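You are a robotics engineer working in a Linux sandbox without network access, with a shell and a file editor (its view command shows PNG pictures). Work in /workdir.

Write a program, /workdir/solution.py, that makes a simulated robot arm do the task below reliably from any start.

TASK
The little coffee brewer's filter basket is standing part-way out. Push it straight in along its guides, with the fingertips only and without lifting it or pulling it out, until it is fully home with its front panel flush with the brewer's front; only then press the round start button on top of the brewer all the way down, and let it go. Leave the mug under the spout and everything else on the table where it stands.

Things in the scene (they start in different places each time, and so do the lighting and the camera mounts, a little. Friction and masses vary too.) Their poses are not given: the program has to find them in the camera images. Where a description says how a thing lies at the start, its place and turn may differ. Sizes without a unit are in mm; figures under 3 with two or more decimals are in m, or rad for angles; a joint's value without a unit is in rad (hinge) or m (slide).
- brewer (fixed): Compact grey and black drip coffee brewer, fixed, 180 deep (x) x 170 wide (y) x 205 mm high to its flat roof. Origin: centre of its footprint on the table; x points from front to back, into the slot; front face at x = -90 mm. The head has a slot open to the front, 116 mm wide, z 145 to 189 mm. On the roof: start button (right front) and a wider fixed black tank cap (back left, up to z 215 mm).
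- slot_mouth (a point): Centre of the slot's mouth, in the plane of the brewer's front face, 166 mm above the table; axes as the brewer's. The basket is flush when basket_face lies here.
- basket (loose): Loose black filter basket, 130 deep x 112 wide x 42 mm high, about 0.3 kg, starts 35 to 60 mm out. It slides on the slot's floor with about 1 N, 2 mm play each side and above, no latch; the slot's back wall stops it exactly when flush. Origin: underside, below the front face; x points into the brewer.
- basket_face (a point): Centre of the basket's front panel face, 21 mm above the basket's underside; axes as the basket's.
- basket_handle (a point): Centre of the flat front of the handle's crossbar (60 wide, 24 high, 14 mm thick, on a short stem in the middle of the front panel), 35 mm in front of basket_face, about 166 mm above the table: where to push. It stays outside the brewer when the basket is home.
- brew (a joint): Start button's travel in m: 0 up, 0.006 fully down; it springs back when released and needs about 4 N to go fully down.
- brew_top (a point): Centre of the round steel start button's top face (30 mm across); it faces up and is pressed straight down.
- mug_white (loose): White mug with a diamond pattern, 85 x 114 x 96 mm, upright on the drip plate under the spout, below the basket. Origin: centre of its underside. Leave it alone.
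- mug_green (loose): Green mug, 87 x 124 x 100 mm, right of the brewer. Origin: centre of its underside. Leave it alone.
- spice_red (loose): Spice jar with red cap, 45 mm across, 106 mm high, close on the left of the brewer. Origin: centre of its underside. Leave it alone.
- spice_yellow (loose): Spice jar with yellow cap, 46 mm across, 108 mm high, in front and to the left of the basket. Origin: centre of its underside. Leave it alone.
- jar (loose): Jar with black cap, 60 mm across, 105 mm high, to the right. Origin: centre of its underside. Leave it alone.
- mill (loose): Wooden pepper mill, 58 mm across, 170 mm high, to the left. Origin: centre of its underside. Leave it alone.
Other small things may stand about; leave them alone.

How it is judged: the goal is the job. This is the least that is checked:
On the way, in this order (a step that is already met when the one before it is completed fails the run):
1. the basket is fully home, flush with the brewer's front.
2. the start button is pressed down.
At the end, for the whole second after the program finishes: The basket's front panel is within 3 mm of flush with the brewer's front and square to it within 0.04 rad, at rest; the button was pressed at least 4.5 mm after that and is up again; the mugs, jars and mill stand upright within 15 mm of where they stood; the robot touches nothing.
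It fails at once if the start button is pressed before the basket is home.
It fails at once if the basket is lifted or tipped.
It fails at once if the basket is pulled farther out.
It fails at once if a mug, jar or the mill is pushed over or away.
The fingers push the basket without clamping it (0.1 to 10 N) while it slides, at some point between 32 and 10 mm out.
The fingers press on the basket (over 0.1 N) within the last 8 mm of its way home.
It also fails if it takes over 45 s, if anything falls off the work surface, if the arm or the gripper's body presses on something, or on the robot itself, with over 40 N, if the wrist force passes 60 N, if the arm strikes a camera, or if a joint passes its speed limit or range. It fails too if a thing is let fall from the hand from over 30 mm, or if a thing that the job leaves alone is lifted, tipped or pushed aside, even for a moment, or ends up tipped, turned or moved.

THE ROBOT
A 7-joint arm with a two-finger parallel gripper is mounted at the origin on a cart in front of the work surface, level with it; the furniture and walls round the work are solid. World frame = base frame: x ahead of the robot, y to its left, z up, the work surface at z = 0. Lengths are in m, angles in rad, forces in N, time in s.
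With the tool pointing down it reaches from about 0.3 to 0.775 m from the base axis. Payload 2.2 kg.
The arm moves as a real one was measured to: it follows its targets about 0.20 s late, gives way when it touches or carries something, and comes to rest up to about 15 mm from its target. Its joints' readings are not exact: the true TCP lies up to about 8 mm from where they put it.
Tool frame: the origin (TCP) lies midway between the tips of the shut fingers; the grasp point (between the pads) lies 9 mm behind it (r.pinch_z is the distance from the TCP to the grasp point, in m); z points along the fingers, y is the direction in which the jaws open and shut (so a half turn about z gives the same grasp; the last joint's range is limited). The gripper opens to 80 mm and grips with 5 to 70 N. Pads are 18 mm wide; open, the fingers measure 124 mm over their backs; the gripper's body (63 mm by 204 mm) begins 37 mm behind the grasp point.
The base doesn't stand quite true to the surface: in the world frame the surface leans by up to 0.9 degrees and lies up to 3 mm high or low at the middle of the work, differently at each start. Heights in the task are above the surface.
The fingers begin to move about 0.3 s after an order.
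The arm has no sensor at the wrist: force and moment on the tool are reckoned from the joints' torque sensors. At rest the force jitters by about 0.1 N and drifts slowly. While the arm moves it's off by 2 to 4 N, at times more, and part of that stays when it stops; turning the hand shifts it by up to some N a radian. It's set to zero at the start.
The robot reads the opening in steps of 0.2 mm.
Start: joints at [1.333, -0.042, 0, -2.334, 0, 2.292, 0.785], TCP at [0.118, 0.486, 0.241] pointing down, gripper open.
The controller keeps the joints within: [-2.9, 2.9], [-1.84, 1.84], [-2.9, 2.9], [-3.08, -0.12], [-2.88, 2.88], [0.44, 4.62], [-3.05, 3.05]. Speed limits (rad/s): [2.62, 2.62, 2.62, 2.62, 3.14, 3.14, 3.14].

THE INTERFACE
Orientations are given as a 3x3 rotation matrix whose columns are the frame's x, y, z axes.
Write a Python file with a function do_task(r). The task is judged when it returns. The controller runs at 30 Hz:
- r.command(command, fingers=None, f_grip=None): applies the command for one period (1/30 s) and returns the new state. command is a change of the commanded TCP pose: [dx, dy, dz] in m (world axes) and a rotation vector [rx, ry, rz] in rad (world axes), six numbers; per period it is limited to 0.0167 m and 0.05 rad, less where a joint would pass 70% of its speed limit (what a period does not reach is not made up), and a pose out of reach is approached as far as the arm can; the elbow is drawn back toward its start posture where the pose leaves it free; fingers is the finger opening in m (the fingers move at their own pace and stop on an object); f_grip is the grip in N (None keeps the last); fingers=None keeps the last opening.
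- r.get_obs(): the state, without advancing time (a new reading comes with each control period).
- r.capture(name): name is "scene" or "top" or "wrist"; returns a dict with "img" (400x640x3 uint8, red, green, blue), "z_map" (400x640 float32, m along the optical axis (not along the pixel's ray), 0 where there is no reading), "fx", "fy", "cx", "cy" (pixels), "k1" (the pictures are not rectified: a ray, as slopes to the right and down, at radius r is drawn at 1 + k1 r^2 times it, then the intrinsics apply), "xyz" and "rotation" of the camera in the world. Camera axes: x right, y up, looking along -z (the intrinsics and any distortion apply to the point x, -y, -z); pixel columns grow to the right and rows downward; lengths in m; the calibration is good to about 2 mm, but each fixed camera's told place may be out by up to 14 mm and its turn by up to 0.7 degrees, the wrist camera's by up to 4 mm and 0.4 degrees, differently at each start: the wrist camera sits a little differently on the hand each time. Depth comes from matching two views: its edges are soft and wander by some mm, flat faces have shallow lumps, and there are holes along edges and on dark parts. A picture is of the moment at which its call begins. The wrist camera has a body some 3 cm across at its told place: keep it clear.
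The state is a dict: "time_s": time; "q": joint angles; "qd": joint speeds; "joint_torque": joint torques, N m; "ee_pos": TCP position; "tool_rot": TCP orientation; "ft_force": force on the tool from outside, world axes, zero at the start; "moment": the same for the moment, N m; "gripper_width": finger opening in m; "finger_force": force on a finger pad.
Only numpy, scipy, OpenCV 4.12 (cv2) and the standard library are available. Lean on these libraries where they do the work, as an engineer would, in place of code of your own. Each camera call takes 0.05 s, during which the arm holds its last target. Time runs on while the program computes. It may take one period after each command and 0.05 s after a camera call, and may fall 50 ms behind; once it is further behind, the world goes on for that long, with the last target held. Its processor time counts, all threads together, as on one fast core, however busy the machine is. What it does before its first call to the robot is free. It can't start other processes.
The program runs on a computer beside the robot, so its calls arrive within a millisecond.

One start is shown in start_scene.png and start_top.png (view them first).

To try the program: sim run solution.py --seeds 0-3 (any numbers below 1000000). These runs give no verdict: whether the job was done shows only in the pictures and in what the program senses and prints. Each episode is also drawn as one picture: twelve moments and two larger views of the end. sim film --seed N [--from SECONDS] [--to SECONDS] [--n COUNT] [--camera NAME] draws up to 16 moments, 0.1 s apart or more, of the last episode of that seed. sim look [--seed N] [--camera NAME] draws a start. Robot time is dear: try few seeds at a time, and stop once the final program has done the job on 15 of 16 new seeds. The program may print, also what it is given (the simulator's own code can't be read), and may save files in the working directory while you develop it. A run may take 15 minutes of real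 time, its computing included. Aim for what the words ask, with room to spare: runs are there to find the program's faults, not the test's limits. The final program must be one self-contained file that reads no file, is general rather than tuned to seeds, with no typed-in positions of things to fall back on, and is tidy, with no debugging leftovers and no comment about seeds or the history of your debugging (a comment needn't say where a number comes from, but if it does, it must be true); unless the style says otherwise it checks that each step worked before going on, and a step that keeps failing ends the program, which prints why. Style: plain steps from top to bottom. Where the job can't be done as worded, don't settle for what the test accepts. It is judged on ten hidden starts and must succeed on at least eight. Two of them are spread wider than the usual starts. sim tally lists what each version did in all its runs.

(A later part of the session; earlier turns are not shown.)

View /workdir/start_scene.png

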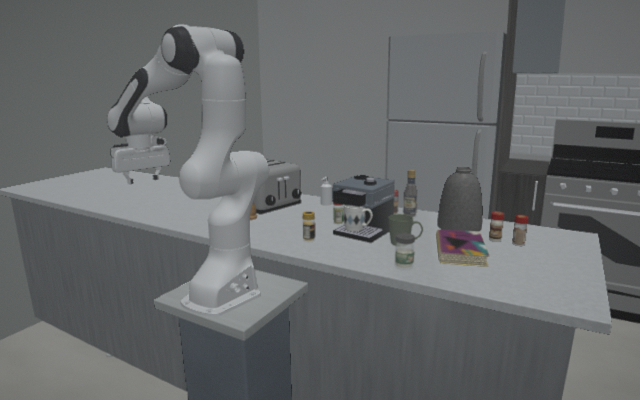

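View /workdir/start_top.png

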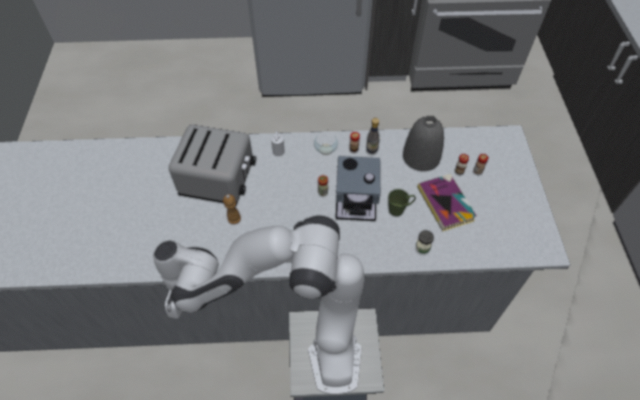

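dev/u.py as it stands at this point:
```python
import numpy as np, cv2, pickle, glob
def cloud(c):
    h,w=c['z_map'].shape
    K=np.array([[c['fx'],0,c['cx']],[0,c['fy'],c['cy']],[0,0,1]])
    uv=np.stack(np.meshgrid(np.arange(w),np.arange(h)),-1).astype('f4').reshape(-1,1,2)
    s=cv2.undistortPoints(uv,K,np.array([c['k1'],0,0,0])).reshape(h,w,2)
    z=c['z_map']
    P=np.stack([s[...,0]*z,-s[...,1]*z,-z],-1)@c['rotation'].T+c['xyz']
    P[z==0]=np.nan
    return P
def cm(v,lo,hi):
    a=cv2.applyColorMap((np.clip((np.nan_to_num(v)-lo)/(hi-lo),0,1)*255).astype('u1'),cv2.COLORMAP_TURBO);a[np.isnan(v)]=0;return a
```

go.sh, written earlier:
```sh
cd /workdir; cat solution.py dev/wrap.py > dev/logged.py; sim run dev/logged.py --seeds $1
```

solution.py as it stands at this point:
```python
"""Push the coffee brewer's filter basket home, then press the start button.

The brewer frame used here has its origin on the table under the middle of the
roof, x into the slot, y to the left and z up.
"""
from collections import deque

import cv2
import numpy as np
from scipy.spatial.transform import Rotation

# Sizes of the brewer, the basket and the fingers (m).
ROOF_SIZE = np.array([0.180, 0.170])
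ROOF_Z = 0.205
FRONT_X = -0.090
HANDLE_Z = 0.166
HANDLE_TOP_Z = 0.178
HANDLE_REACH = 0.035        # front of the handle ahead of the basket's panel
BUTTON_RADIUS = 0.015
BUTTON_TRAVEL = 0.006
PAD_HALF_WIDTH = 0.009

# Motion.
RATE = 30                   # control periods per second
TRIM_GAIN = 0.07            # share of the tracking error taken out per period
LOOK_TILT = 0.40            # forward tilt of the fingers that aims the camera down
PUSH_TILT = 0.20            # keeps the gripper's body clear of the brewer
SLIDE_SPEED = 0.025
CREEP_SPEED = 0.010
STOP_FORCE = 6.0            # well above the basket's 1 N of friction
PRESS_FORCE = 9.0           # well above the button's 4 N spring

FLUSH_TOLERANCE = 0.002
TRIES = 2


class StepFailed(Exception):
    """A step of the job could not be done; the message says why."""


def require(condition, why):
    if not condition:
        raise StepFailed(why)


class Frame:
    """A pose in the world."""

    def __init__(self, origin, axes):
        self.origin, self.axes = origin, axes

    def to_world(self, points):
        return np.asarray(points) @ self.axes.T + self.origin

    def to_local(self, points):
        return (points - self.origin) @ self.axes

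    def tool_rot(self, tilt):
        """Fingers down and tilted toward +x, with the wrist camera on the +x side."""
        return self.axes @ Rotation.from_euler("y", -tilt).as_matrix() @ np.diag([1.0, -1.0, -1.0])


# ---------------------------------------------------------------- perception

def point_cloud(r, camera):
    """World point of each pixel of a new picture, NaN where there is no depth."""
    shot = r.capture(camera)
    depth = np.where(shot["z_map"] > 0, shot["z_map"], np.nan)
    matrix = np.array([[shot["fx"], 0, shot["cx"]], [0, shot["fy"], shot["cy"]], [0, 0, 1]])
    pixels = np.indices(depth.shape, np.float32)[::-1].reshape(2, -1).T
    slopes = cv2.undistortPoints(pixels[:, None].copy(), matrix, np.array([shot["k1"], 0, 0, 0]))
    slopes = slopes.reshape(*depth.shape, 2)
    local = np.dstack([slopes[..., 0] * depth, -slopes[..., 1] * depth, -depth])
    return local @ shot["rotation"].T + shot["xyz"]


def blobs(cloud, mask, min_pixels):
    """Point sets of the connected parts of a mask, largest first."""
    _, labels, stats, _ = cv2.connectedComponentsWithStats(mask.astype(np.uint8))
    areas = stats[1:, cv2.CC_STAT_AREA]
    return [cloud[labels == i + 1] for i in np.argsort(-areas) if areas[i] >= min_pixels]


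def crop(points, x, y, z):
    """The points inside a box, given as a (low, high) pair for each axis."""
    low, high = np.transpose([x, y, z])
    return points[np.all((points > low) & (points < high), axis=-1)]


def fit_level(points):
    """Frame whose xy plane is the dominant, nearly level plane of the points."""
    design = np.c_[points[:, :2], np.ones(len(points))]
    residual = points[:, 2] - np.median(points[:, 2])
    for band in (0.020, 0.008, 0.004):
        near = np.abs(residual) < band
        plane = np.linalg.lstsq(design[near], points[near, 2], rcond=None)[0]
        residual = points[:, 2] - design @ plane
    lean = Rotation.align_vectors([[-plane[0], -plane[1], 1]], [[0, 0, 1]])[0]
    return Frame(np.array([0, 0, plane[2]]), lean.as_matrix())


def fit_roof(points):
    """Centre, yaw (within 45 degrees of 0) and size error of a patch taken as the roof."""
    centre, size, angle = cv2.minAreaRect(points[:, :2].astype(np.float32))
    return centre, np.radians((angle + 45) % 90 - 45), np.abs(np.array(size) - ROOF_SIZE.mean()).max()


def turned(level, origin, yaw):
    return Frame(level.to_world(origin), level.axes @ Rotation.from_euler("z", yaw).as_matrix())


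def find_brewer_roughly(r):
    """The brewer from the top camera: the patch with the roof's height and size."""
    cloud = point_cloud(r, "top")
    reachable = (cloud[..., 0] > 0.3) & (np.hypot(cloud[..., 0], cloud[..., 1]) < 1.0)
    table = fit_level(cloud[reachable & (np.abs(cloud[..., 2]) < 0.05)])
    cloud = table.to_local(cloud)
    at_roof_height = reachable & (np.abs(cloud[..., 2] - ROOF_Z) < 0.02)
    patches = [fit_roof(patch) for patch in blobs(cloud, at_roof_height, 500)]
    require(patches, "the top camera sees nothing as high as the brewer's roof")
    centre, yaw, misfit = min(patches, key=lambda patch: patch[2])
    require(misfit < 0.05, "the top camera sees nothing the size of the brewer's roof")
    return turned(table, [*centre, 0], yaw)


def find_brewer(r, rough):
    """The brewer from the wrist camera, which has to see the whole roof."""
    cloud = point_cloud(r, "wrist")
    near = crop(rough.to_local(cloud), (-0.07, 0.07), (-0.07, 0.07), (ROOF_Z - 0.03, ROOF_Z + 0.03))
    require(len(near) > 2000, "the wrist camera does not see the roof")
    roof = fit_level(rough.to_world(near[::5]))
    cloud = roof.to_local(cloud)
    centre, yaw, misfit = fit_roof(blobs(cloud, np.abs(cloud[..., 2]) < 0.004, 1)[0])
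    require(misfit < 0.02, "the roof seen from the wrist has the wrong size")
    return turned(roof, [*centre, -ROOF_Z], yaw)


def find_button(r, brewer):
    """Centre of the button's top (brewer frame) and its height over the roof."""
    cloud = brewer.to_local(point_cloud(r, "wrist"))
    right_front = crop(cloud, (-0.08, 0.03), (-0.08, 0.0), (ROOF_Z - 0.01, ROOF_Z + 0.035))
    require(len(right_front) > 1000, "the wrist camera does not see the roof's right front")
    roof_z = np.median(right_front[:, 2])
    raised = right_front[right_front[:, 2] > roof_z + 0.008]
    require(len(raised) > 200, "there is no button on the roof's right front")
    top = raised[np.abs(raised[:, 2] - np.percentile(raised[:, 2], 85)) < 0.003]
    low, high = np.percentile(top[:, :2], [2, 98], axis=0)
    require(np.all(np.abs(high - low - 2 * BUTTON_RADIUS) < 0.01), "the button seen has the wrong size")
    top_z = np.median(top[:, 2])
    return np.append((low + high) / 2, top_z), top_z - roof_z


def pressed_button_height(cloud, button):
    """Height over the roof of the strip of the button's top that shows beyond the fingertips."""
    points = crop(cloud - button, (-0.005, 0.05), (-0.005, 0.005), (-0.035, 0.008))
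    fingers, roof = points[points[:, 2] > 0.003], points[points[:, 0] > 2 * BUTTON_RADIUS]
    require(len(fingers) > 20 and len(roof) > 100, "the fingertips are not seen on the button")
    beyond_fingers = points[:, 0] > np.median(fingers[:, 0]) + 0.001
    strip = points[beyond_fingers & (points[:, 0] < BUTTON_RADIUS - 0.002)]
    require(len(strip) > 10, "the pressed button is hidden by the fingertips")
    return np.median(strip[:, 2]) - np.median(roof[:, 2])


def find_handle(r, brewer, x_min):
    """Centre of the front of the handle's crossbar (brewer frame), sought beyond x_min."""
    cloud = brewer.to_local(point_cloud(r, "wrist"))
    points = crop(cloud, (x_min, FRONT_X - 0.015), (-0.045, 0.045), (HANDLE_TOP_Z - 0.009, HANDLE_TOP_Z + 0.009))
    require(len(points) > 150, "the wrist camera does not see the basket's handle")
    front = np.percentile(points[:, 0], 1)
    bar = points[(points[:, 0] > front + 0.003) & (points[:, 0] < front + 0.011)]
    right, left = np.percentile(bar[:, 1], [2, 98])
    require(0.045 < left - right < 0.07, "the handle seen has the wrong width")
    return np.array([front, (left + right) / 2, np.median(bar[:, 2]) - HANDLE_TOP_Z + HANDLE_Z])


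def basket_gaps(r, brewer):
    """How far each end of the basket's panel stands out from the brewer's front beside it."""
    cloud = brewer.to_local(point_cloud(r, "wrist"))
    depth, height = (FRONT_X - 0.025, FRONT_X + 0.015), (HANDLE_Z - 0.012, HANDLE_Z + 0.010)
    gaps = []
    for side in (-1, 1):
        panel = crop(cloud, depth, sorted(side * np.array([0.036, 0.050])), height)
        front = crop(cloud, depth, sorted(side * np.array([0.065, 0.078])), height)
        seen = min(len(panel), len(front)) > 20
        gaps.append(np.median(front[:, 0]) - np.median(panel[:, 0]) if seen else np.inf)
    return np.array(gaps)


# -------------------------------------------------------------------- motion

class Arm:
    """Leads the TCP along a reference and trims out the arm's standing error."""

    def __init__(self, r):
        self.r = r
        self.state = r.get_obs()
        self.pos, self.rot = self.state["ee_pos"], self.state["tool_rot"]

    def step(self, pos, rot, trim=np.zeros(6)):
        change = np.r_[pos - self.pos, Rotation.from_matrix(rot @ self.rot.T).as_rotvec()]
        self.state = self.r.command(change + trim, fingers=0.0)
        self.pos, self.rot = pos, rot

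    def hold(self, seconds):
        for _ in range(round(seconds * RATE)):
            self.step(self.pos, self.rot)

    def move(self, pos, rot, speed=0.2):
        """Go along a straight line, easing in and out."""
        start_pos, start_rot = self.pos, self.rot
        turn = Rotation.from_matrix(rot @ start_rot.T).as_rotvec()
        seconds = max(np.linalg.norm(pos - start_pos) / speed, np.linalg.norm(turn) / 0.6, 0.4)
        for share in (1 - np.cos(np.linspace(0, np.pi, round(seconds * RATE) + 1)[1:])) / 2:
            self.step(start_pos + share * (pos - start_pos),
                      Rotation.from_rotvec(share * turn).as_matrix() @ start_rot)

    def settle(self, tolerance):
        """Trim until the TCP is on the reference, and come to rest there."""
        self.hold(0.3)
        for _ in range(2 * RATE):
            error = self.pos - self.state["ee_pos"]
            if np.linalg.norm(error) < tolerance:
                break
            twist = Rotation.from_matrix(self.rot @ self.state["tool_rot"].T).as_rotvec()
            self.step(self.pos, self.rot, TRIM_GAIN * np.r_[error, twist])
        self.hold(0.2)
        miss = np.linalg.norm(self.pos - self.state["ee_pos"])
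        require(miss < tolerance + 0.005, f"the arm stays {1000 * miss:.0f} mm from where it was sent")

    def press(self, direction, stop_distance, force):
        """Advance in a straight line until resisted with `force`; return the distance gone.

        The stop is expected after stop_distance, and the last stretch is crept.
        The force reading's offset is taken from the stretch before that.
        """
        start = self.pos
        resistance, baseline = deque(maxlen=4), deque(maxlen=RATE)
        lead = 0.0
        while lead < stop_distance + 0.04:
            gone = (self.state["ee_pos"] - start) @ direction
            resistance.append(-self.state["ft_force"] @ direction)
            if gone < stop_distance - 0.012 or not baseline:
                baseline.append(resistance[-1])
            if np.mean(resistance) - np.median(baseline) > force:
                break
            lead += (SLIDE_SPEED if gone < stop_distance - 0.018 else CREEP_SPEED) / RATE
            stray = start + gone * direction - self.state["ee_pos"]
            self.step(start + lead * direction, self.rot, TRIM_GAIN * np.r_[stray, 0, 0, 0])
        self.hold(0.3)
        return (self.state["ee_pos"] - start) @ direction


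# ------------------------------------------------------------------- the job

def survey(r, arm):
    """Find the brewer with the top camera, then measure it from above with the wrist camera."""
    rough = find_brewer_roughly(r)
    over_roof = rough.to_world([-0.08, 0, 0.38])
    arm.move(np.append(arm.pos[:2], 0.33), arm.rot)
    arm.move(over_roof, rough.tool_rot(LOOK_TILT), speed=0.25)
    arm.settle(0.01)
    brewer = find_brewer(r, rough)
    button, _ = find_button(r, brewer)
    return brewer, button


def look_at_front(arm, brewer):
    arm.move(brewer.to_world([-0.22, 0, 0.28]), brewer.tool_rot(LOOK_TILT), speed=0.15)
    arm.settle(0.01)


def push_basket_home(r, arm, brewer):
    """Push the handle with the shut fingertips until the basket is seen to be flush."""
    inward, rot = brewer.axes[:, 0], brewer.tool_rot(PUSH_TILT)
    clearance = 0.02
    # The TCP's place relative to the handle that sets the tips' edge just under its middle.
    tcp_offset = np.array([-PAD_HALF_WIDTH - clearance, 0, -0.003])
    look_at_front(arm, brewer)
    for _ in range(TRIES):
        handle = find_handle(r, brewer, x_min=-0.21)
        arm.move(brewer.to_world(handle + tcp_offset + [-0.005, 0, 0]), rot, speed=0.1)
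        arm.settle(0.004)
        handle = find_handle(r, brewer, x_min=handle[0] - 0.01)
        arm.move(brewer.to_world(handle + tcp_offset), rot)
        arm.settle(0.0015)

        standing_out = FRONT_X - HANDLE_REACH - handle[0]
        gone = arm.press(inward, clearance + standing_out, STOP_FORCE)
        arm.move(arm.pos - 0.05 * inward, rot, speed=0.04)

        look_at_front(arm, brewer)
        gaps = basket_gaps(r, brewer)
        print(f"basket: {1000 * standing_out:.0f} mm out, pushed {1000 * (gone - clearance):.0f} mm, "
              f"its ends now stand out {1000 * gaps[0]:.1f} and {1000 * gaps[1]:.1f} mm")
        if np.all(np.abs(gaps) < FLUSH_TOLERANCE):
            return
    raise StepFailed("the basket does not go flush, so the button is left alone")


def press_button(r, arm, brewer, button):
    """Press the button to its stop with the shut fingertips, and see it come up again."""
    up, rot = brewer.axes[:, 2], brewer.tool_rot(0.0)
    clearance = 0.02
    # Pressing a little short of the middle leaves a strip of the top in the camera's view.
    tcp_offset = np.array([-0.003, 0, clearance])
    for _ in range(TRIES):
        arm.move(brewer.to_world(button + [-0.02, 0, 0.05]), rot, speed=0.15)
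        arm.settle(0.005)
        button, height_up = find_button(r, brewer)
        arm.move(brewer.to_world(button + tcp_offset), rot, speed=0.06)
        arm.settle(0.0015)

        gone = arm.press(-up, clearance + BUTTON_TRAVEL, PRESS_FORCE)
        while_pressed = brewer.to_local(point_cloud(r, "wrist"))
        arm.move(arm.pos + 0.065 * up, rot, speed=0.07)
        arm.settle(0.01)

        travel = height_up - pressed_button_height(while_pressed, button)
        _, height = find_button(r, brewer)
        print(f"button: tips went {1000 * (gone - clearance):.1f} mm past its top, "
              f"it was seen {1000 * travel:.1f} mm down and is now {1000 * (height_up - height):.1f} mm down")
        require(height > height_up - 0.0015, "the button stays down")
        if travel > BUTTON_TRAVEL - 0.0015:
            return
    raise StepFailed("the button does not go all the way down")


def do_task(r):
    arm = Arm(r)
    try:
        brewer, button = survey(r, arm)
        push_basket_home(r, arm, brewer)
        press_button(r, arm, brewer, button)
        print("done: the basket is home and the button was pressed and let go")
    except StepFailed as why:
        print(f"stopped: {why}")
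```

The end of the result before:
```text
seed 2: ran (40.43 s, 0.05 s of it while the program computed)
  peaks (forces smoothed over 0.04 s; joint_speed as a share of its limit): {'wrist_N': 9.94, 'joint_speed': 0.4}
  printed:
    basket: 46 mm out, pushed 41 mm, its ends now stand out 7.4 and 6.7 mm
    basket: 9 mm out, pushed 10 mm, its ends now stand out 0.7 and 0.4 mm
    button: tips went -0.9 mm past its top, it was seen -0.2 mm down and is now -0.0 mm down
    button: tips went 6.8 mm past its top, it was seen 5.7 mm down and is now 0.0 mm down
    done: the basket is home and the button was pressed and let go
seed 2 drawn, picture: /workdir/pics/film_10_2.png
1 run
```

```bash
cd /workdir; sim run solution.py --seeds 100-107 | grep -v drawn
```

```text
seed 100: ran (26.15 s)
  peaks (forces smoothed over 0.04 s; joint_speed as a share of its limit): {'wrist_N': 9.56, 'joint_speed': 0.43}
  printed:
    basket: 37 mm out, pushed 38 mm, its ends now stand out 0.6 and 0.7 mm
    button: tips went 7.0 mm past its top, it was seen 5.3 mm down and is now -0.0 mm down
    done: the basket is home and the button was pressed and let go
seed 101: ran (26.02 s, 0.07 s of it while the program computed)
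  peaks (forces smoothed over 0.04 s; joint_speed as a share of its limit): {'wrist_N': 9.23, 'joint_speed': 0.44}
  printed:
    basket: 41 mm out, pushed 44 mm, its ends now stand out -0.8 and -0.1 mm
    button: tips went 7.5 mm past its top, it was seen 5.4 mm down and is now -0.0 mm down
    done: the basket is home and the button was pressed and let go
seed 102: ran (25.46 s, 0.07 s of it while the program computed)
  peaks (forces smoothed over 0.04 s; joint_speed as a share of its limit): {'wrist_N': 10.56, 'joint_speed': 0.37}
  printed:
    basket: 45 mm out, pushed 41 mm, its ends now stand out 0.1 and -0.2 mm
    button: tips went 3.2 mm past its top, it was seen 6.2 mm down and is now -0.1 mm down
    done: the basket is home and the button was pressed and let go
seed 103: ran (26.38 s, 0.07 s of it while the program computed)
  peaks (forces smoothed over 0.04 s; joint_speed as a share of its limit): {'wrist_N': 10.28, 'joint_speed': 0.41}
  printed:
    basket: 36 mm out, pushed 40 mm, its ends now stand out 0.7 and 0.6 mm
    button: tips went 6.2 mm past its top, it was seen 5.1 mm down and is now -0.1 mm down
    done: the basket is home and the button was pressed and let go
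seed 104: ran (26.48 s)
  peaks (forces smoothed over 0.04 s; joint_speed as a share of its limit): {'wrist_N': 9.54, 'joint_speed': 0.4}
  printed:
    basket: 52 mm out, pushed 53 mm, its ends now stand out 0.1 and -0.3 mm
    button: tips went 7.4 mm past its top, it was seen 5.9 mm down and is now -0.1 mm down
    done: the basket is home and the button was pressed and let go
seed 105: ran (26.54 s, 0.09 s of it while the program computed)
  peaks (forces smoothed over 0.04 s; joint_speed as a share of its limit): {'wrist_N': 8.88, 'joint_speed': 0.47}
  printed:
    basket: 50 mm out, pushed 49 mm, its ends now stand out 0.9 and -0.8 mm
    button: tips went 7.7 mm past its top, it was seen 5.9 mm down and is now -0.1 mm down
    done: the basket is home and the button was pressed and let go
seed 106: ran (26.57 s, 0.05 s of it while the program computed)
  peaks (forces smoothed over 0.04 s; joint_speed as a share of its limit): {'wrist_N': 9.31, 'joint_speed': 0.46}
  printed:
    basket: 34 mm out, pushed 36 mm, its ends now stand out -0.2 and 0.0 mm
    button: tips went 7.9 mm past its top, it was seen 5.4 mm down and is now -0.1 mm down
    done: the basket is home and the button was pressed and let go
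seed 107: ran (25.54 s, 0.09 s of it while the program computed)
  peaks (forces smoothed over 0.04 s; joint_speed as a share of its limit): {'wrist_N': 9.13, 'joint_speed': 0.47}
  printed:
    basket: 49 mm out, pushed 48 mm, its ends now stand out 1.4 and -1.3 mm
    button: tips went 4.5 mm past its top, it was seen 5.9 mm down and is now -0.1 mm down
    done: the basket is home and the button was pressed and let go
8 run
```

```bash
cd /workdir; sh dev/go.sh 107 | tee dev/o.txt; f=$(grep -o 'r_.*pkl' dev/o.txt); cd dev; cat > g.py <<'E'
import sys;from u import *
sys.path.insert(0,'..');import solution as S
def scat(im,a,b,o,s,col):
    x=((a-o[0])*s).astype(int);y=(im.shape[0]-(b-o[1])*s).astype(int);k=(x>=0)&(x<im.shape[1])&(y>=0)&(y<im.shape[0]);im[y[k],x[k]]=col
def grid(h,w,s):
    im=np.full((h,w,3),255,'u1');im[::-int(s*.01)]=220;im[:,::int(s*.01)]=220;return im
d=pickle.load(open(sys.argv[1],'rb'));b=S.Frame(*d['B'][0]);C=d['caps']
i1=grid(800,800,4000);Q=b.to_local(cloud(C[1])).reshape(-1,3);m=abs(Q[:,2]-.205)<.004;scat(i1,-Q[m,1],Q[m,0],(-.1,-.1),4000,(0,0,0))
i2=grid(400,1000,5000);Q=b.to_local(cloud(C[5])).reshape(-1,3);m=(Q[:,2]>.154)&(Q[:,2]<.176);scat(i2,-Q[m,1],Q[m,0],(-.1,-.14),5000,(0,0,255))
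m=abs(Q[:,2]-.205)<.004;scat(i2,-Q[m,1],Q[m,0],(-.1,-.14),5000,(255,0,0))
i3=np.zeros((400,1000,3),'u1');i3[:,:640]=np.clip(C[5]['img'][...,::-1]*1.8,0,255);i3[:,640:]=C[1]['img'][:,200:560,::-1]
cv2.imwrite('a.png',np.hstack([i1,np.vstack([i2,i3])]))
E
python3 g.py $f
```

View /workdir/dev/a.png

```text
seed 107: ran (25.56 s, 0.07 s of it while the program computed)
  peaks (forces smoothed over 0.04 s; joint_speed as a share of its limit): {'wrist_N': 9.0, 'joint_speed': 0.47}
  printed:
    brewer [0.712 0.1   0.003] [ 0.005 -0.022  0.12 ]
    basket: 49 mm out, pushed 48 mm, its ends now stand out 1.4 and -1.2 mm
    button: tips went 4.5 mm past its top, it was seen 5.8 mm down and is now -0.0 mm down
    done: the basket is home and the button was pressed and let go
    dev/r_61168_52886.pkl
seed 107 drawn, picture: /workdir/pics/film_19_107.png
1 run
```

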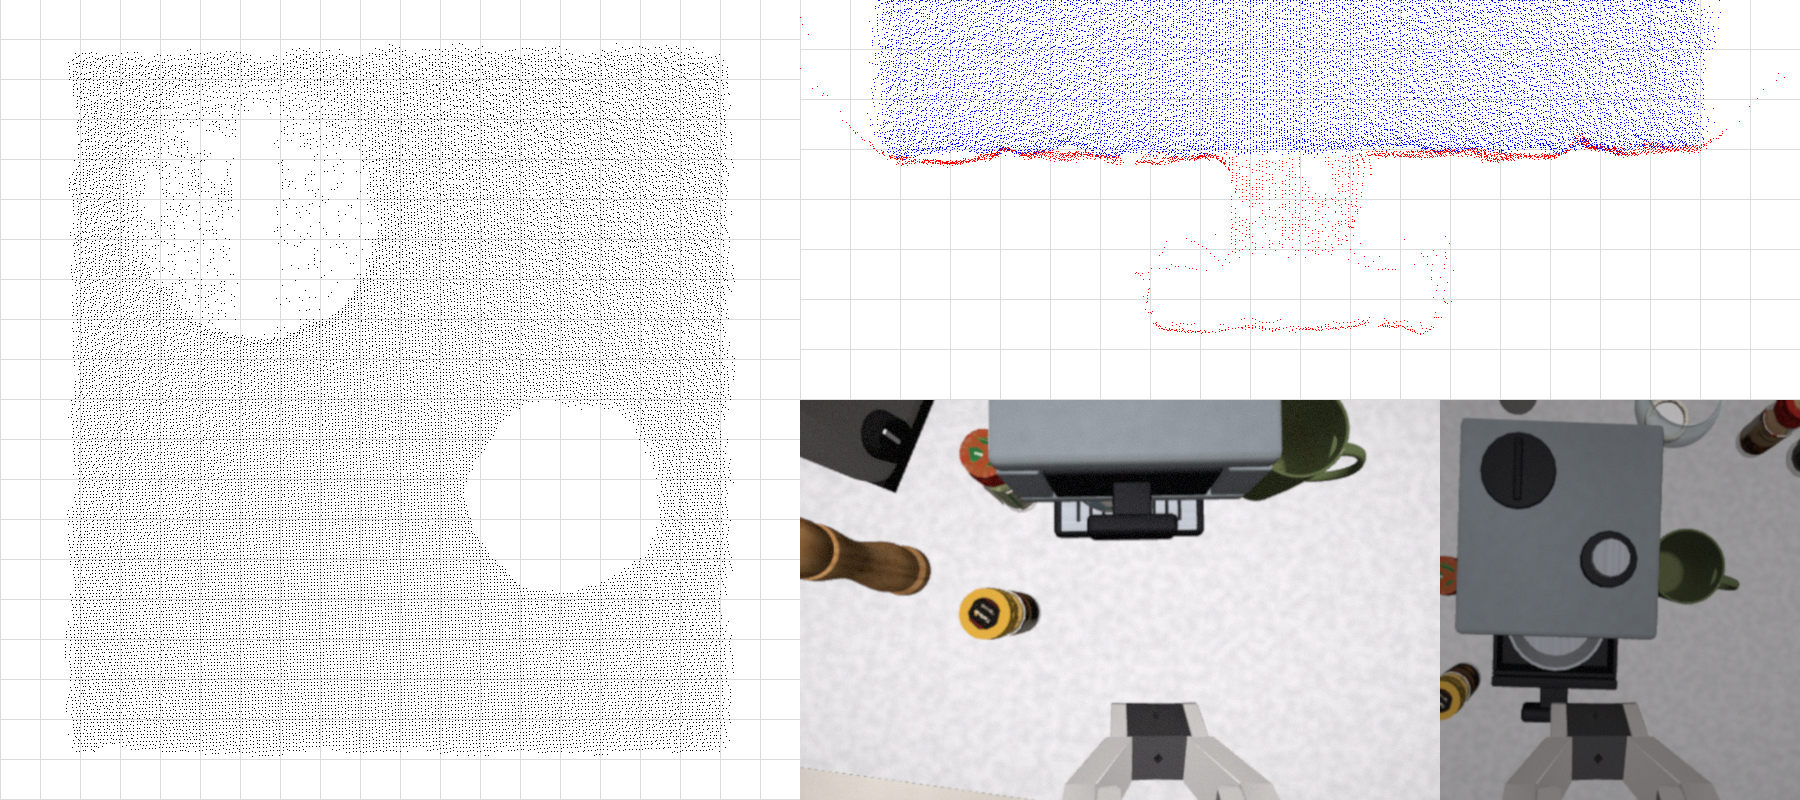

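```bash
cd /workdir; python3 - <<'E'
s=open('solution.py').read()
a=s.index("def basket_gaps");b=s.index("# -------------------------------------------------------------------- motion")
s=s[:a]+'''def basket_gaps(r, brewer):
    """How far the right and left ends of the basket's panel stand out from the brewer's front."""
    cloud = brewer.to_local(point_cloud(r, "wrist"))
    strip_y = np.array([-0.072, -0.043, 0.043, 0.072])      # front, panel, panel, front
    strips = [crop(cloud, (FRONT_X - 0.025, FRONT_X + 0.015), (y - 0.007, y + 0.007),
                   (HANDLE_Z - 0.012, HANDLE_Z + 0.010)) for y in strip_y]
    if min(len(strip) for strip in strips) < 20:
        return np.full(2, np.inf)
    strip_x = np.array([np.median(strip[:, 0]) for strip in strips])
    return np.interp(strip_y[1:3], strip_y[[0, 3]], strip_x[[0, 3]]) - strip_x[1:3]


'''+s[b:]
s=s.replace("[-0.08, 0, 0.38]","[-0.07, 0, 0.43]")
open('solution.py','w').write(s)
E
cd dev; python3 -c "
import sys;sys.path.insert(0,'..');from solution import *;import pickle,glob
class R:
    def __init__(s,c):s.c=c
    def capture(s,n):return s.c
for f in glob.glob('r_*.pkl'):
    d=pickle.load(open(f,'rb'));C=[c for c in d['caps'] if not c.get('mid')];print(basket_gaps(R(C[5]),Frame(*d['B'][0]))*1e3)
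"; cd ..; sim run solution.py --seeds 200-207 | grep -v drawn
```

```text
[ 0.49534209 -0.06814397]
[0.52192677 0.4134004 ]
[0.30988599 1.36515478]
[ 0.92126739 -0.69881863]
[-0.23052982  0.39806069]
[ 0.70349045 -0.02092105]
[0.146641   0.16502798]
seed 200: ran (26.25 s)
  peaks (forces smoothed over 0.04 s; joint_speed as a share of its limit): {'wrist_N': 10.92, 'joint_speed': 0.34}
  printed:
    basket: 49 mm out, pushed 45 mm, its ends now stand out 0.2 and -0.5 mm
    button: tips went 5.5 mm past its top, it was seen 6.1 mm down and is now -0.1 mm down
    done: the basket is home and the button was pressed and let go
seed 201: ran (26.26 s, 0.11 s of it while the program computed)
  peaks (forces smoothed over 0.04 s; joint_speed as a share of its limit): {'wrist_N': 8.81, 'joint_speed': 0.44}
  printed:
    basket: 43 mm out, pushed 43 mm, its ends now stand out 0.6 and 0.3 mm
    button: tips went 5.4 mm past its top, it was seen 5.8 mm down and is now -0.0 mm down
    done: the basket is home and the button was pressed and let go
seed 202: ran (27.05 s)
  peaks (forces smoothed over 0.04 s; joint_speed as a share of its limit): {'wrist_N': 9.98, 'joint_speed': 0.45}
  printed:
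    basket: 51 mm out, pushed 56 mm, its ends now stand out 0.3 and -0.1 mm
    button: tips went 5.1 mm past its top, it was seen 5.5 mm down and is now 0.0 mm down
    done: the basket is home and the button was pressed and let go
seed 203: ran (26.82 s, 0.07 s of it while the program computed)
  peaks (forces smoothed over 0.04 s; joint_speed as a share of its limit): {'wrist_N': 10.1, 'joint_speed': 0.44}
  printed:
    basket: 53 mm out, pushed 53 mm, its ends now stand out 0.4 and 0.6 mm
    button: tips went 3.6 mm past its top, it was seen 5.6 mm down and is now -0.0 mm down
    done: the basket is home and the button was pressed and let go
seed 204: ran (27.08 s)
  peaks (forces smoothed over 0.04 s; joint_speed as a share of its limit): {'wrist_N': 9.67, 'joint_speed': 0.42}
  printed:
    basket: 60 mm out, pushed 60 mm, its ends now stand out 0.6 and 0.4 mm
    button: tips went 5.4 mm past its top, it was seen 5.7 mm down and is now -0.0 mm down
    done: the basket is home and the button was pressed and let go
seed 205: ran (27.09 s, 0.07 s of it while the program computed)
  peaks (forces smoothed over 0.04 s; joint_speed as a share of its limit): {'wrist_N': 10.83, 'joint_speed': 0.41}
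  printed:
    basket: 49 mm out, pushed 47 mm, its ends now stand out 0.5 and 0.1 mm
    button: tips went 7.7 mm past its top, it was seen 6.7 mm down and is now -0.0 mm down
    done: the basket is home and the button was pressed and let go
seed 206: ran (25.94 s, 0.06 s of it while the program computed)
  peaks (forces smoothed over 0.04 s; joint_speed as a share of its limit): {'wrist_N': 9.8, 'joint_speed': 0.43}
  printed:
    basket: 37 mm out, pushed 36 mm, its ends now stand out 1.2 and -0.3 mm
    button: tips went 5.2 mm past its top, it was seen 6.1 mm down and is now -0.1 mm down
    done: the basket is home and the button was pressed and let go
seed 207: ran (26.12 s)
  peaks (forces smoothed over 0.04 s; joint_speed as a share of its limit): {'wrist_N': 8.65, 'joint_speed': 0.47}
  printed:
    basket: 38 mm out, pushed 36 mm, its ends now stand out 0.1 and -0.4 mm
    button: tips went 6.7 mm past its top, it was seen 6.5 mm down and is now 0.2 mm down
    done: the basket is home and the button was pressed and let go
8 run
```

```bash
cd /workdir; sim run solution.py --seeds 208-215 | grep -v peaksX; sim tally; cat solution.py | sed -n 255,345p
```

```text
seed 208: ran (26.9 s, 0.05 s of it while the program computed)
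  peaks (forces smoothed over 0.04 s; joint_speed as a share of its limit): {'wrist_N': 10.81, 'joint_speed': 0.43}
  printed:
    basket: 36 mm out, pushed 36 mm, its ends now stand out 1.1 and 0.0 mm
    button: tips went 8.6 mm past its top, it was seen 5.5 mm down and is now -0.1 mm down
    done: the basket is home and the button was pressed and let go
seed 209: ran (27.32 s)
  peaks (forces smoothed over 0.04 s; joint_speed as a share of its limit): {'wrist_N': 10.64, 'joint_speed': 0.39}
  printed:
    basket: 60 mm out, pushed 57 mm, its ends now stand out 0.8 and 0.1 mm
    button: tips went 8.1 mm past its top, it was seen 5.9 mm down and is now -0.1 mm down
    done: the basket is home and the button was pressed and let go
seed 210: ran (27.47 s, 0.05 s of it while the program computed)
  peaks (forces smoothed over 0.04 s; joint_speed as a share of its limit): {'wrist_N': 10.47, 'joint_speed': 0.44}
  printed:
    basket: 61 mm out, pushed 62 mm, its ends now stand out 0.5 and 0.7 mm
    button: tips went 7.7 mm past its top, it was seen 5.5 mm down and is now -0.0 mm down
    done: the basket is home and the button was pressed and let go
seed 211: ran (27.62 s, 0.07 s of it while the program computed)
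  peaks (forces smoothed over 0.04 s; joint_speed as a share of its limit): {'wrist_N': 9.9, 'joint_speed': 0.46}
  printed:
    basket: 49 mm out, pushed 50 mm, its ends now stand out 0.5 and 1.0 mm
    button: tips went 7.1 mm past its top, it was seen 6.0 mm down and is now -0.0 mm down
    done: the basket is home and the button was pressed and let go
seed 212: ran (28.17 s, 0.05 s of it while the program computed)
  peaks (forces smoothed over 0.04 s; joint_speed as a share of its limit): {'wrist_N': 10.45, 'joint_speed': 0.42}
  printed:
    basket: 51 mm out, pushed 59 mm, its ends now stand out 0.4 and 0.3 mm
    button: tips went 8.6 mm past its top, it was seen 5.5 mm down and is now 0.0 mm down
    done: the basket is home and the button was pressed and let go
seed 213: ran (26.51 s, 0.06 s of it while the program computed)
  peaks (forces smoothed over 0.04 s; joint_speed as a share of its limit): {'wrist_N': 11.37, 'joint_speed': 0.4}
  printed:
    basket: 52 mm out, pushed 51 mm, its ends now stand out 0.1 and 1.6 mm
    button: tips went 8.0 mm past its top, it was seen 5.8 mm down and is now -0.1 mm down
    done: the basket is home and the button was pressed and let go
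seed 214: ran (38.13 s)
  peaks (forces smoothed over 0.04 s; joint_speed as a share of its limit): {'wrist_N': 10.32, 'joint_speed': 0.43}
  printed:
    basket: 43 mm out, pushed 47 mm, its ends now stand out 0.4 and 2.3 mm
    basket: -4 mm out, pushed 0 mm, its ends now stand out 0.0 and 1.7 mm
    button: tips went 5.1 mm past its top, it was seen 5.1 mm down and is now -0.1 mm down
    done: the basket is home and the button was pressed and let go
seed 215: ran (27.07 s, 0.05 s of it while the program computed)
  peaks (forces smoothed over 0.04 s; joint_speed as a share of its limit): {'wrist_N': 10.16, 'joint_speed': 0.44}
  printed:
    basket: 43 mm out, pushed 46 mm, its ends now stand out 0.2 and 0.7 mm
    button: tips went 4.7 mm past its top, it was seen 5.7 mm down and is now -0.0 mm down
    done: the basket is home and the button was pressed and let go
seed 208 drawn, picture: /workdir/pics/film_35_208.png
seed 209 drawn, picture: /workdir/pics/film_35_209.png
seed 210 drawn, picture: /workdir/pics/film_35_210.png
seed 211 drawn, picture: /workdir/pics/film_35_211.png
seed 212 drawn, picture: /workdir/pics/film_35_212.png
seed 213 drawn, picture: /workdir/pics/film_35_213.png
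seed 214 drawn, picture: /workdir/pics/film_35_214.png
seed 215 drawn, picture: /workdir/pics/film_35_215.png
8 run
version 1, dev/p0.py: 1 runs, on seeds 0; peak wrist force 0 N, highest fall 0 mm, largest shift of a thing to be left alone 0 mm
version 2, dev/p1.py: 2 runs, on seeds 0-1; peak wrist force 1 N, highest fall 0 mm, largest shift of a thing to be left alone 0 mm
version 3, dev/logged.py: 2 runs, on seeds 0-1; peak wrist force 11 N, highest fall 0 mm, largest shift of a thing to be left alone 0 mm
version 4, dev/logged2.py: 4 runs, on seeds 2-5; peak wrist force 10 N, highest fall 0 mm, largest shift of a thing to be left alone 0 mm
version 5, dev/short.py: 1 runs, on seeds 2; peak wrist force 10 N, highest fall 0 mm, largest shift of a thing to be left alone 0 mm
version 6, solution.py: 8 runs, on seeds 100-107; peak wrist force 11 N, highest fall 0 mm, largest shift of a thing to be left alone 0 mm
version 7, dev/logged.py: 1 runs, on seeds 107; peak wrist force 9 N, highest fall 0 mm, largest shift of a thing to be left alone 0 mm
version 8, solution.py as it stands: 16 runs, on seeds 200-215; peak wrist force 11 N, highest fall 0 mm, largest shift of a thing to be left alone 0 mm
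    """Find the brewer with the top camera, then measure it from above with the wrist camera."""
    rough = find_brewer_roughly(r)
    over_roof = rough.to_world([-0.07, 0, 0.43])
    arm.move(np.append(arm.pos[:2], 0.33), arm.rot)
    arm.move(over_roof, rough.tool_rot(LOOK_TILT), speed=0.25)
    arm.settle(0.01)
    brewer = find_brewer(r, rough)
    button, _ = find_button(r, brewer)
    return brewer, button


def look_at_front(arm, brewer):
    arm.move(brewer.to_world([-0.22, 0, 0.28]), brewer.tool_rot(LOOK_TILT), speed=0.15)
    arm.settle(0.01)


def push_basket_home(r, arm, brewer):
    """Push the handle with the shut fingertips until the basket is seen to be flush."""
    inward, rot = brewer.axes[:, 0], brewer.tool_rot(PUSH_TILT)
    clearance = 0.02
    # The TCP's place relative to the handle that sets the tips' edge just under its middle.
    tcp_offset = np.array([-PAD_HALF_WIDTH - clearance, 0, -0.003])
    look_at_front(arm, brewer)
    for _ in range(TRIES):
        handle = find_handle(r, brewer, x_min=-0.21)
        arm.move(brewer.to_world(handle + tcp_offset + [-0.005, 0, 0]), rot, speed=0.1)
        arm.settle(0.004)
        handle = find_handle(r, brewer, x_min=handle[0] - 0.01)
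        arm.move(brewer.to_world(handle + tcp_offset), rot)
        arm.settle(0.0015)

        standing_out = FRONT_X - HANDLE_REACH - handle[0]
        gone = arm.press(inward, clearance + standing_out, STOP_FORCE)
        arm.move(arm.pos - 0.05 * inward, rot, speed=0.04)

        look_at_front(arm, brewer)
        gaps = basket_gaps(r, brewer)
        print(f"basket: {1000 * standing_out:.0f} mm out, pushed {1000 * (gone - clearance):.0f} mm, "
              f"its ends now stand out {1000 * gaps[0]:.1f} and {1000 * gaps[1]:.1f} mm")
        if np.all(np.abs(gaps) < FLUSH_TOLERANCE):
            return
    raise StepFailed("the basket does not go flush, so the button is left alone")


def press_button(r, arm, brewer, button):
    """Press the button to its stop with the shut fingertips, and see it come up again."""
    up, rot = brewer.axes[:, 2], brewer.tool_rot(0.0)
    clearance = 0.02
    # Pressing a little short of the middle leaves a strip of the top in the camera's view.
    tcp_offset = np.array([-0.003, 0, clearance])
    for _ in range(TRIES):
        arm.move(brewer.to_world(button + [-0.02, 0, 0.05]), rot, speed=0.15)
        arm.settle(0.005)
        button, height_up = find_button(r, brewer)
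        arm.move(brewer.to_world(button + tcp_offset), rot, speed=0.06)
        arm.settle(0.0015)

        gone = arm.press(-up, clearance + BUTTON_TRAVEL, PRESS_FORCE)
        while_pressed = brewer.to_local(point_cloud(r, "wrist"))
        arm.move(arm.pos + 0.065 * up, rot, speed=0.07)
        arm.settle(0.01)

        travel = height_up - pressed_button_height(while_pressed, button)
        _, height = find_button(r, brewer)
        print(f"button: tips went {1000 * (gone - clearance):.1f} mm past its top, "
              f"it was seen {1000 * travel:.1f} mm down and is now {1000 * (height_up - height):.1f} mm down")
        require(height > height_up - 0.0015, "the button stays down")
        if travel > BUTTON_TRAVEL - 0.0015:
            return
    raise StepFailed("the button does not go all the way down")


def do_task(r):
    arm = Arm(r)
    try:
        brewer, button = survey(r, arm)
        push_basket_home(r, arm, brewer)
        press_button(r, arm, brewer, button)
        print("done: the basket is home and the button was pressed and let go")
    except StepFailed as why:
        print(f"stopped: {why}")
```

```bash
cd /workdir; sh dev/go.sh 214 | tee dev/o.txt; f=$(grep -o 'r_.*pkl' dev/o.txt); cd dev; python3 g.py $f; python3 - <<E
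from u import *
d=pickle.load(open("$f",'rb'));c=d['caps'][5]
a=cv2.resize(np.clip(c['img'][20:160,140:500,::-1]*2.,0,255).astype('u1'),None,fx=5,fy=5,interpolation=cv2.INTER_CUBIC)
cv2.imwrite('a.png',np.vstack([cv2.imread('a.png'),a]))
E
```

View /workdir/dev/a.png

```text
seed 214: ran (27.6 s, 0.05 s of it while the program computed)
  peaks (forces smoothed over 0.04 s; joint_speed as a share of its limit): {'wrist_N': 9.32, 'joint_speed': 0.43}
  printed:
    brewer [ 0.686 -0.133  0.005] [ 0.016 -0.027  0.207]
    basket: 43 mm out, pushed 47 mm, its ends now stand out 0.3 and 1.6 mm
    button: tips went 5.0 mm past its top, it was seen 5.1 mm down and is now -0.1 mm down
    done: the basket is home and the button was pressed and let go
    dev/r_62795_52886.pkl
seed 214 drawn, picture: /workdir/pics/film_36_214.png
1 run
```

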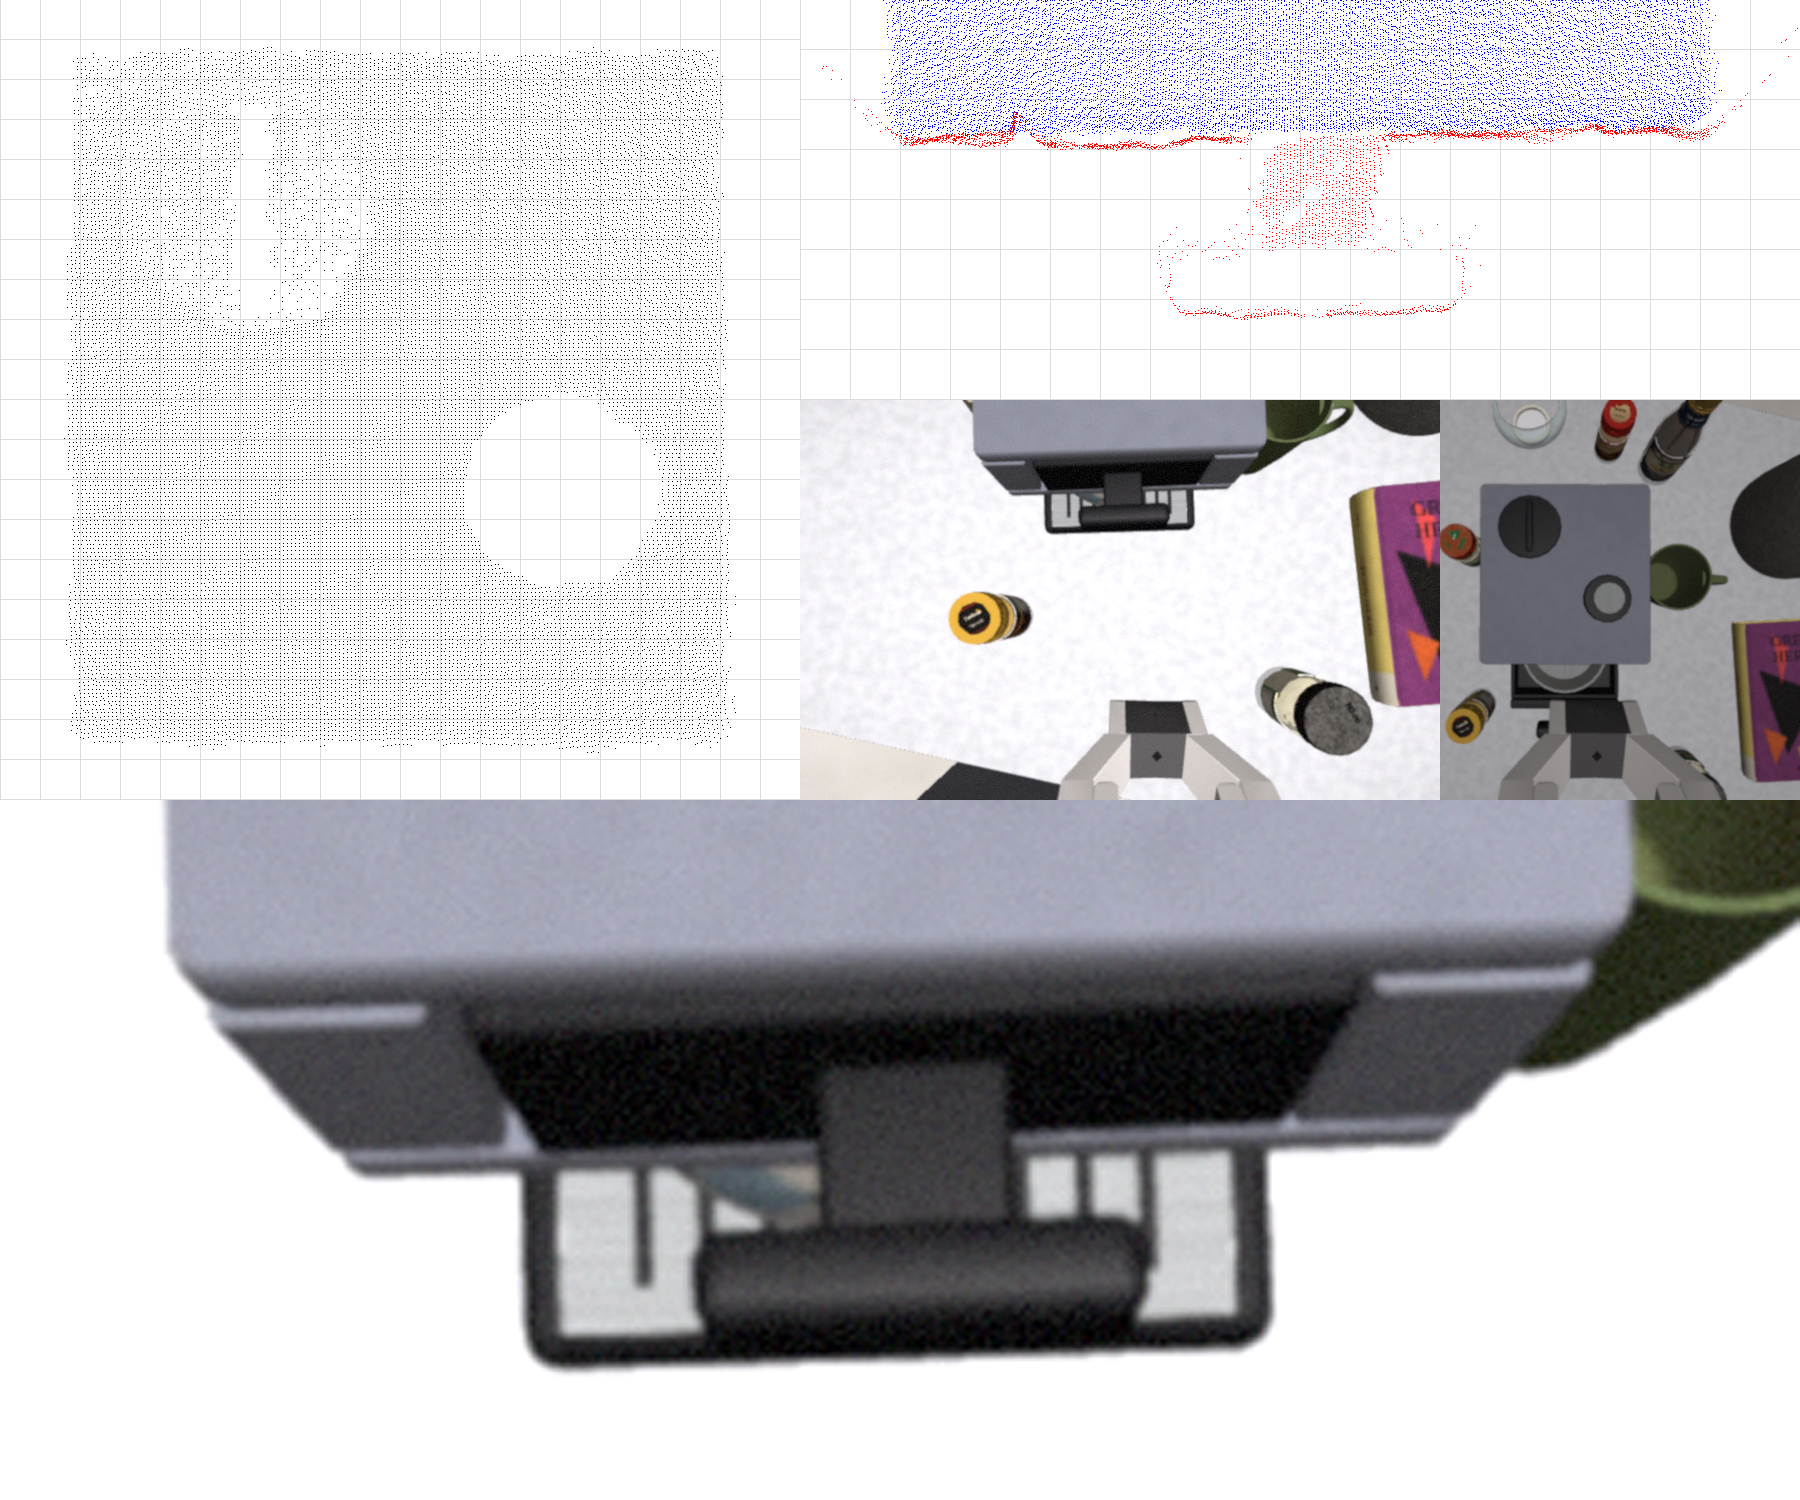

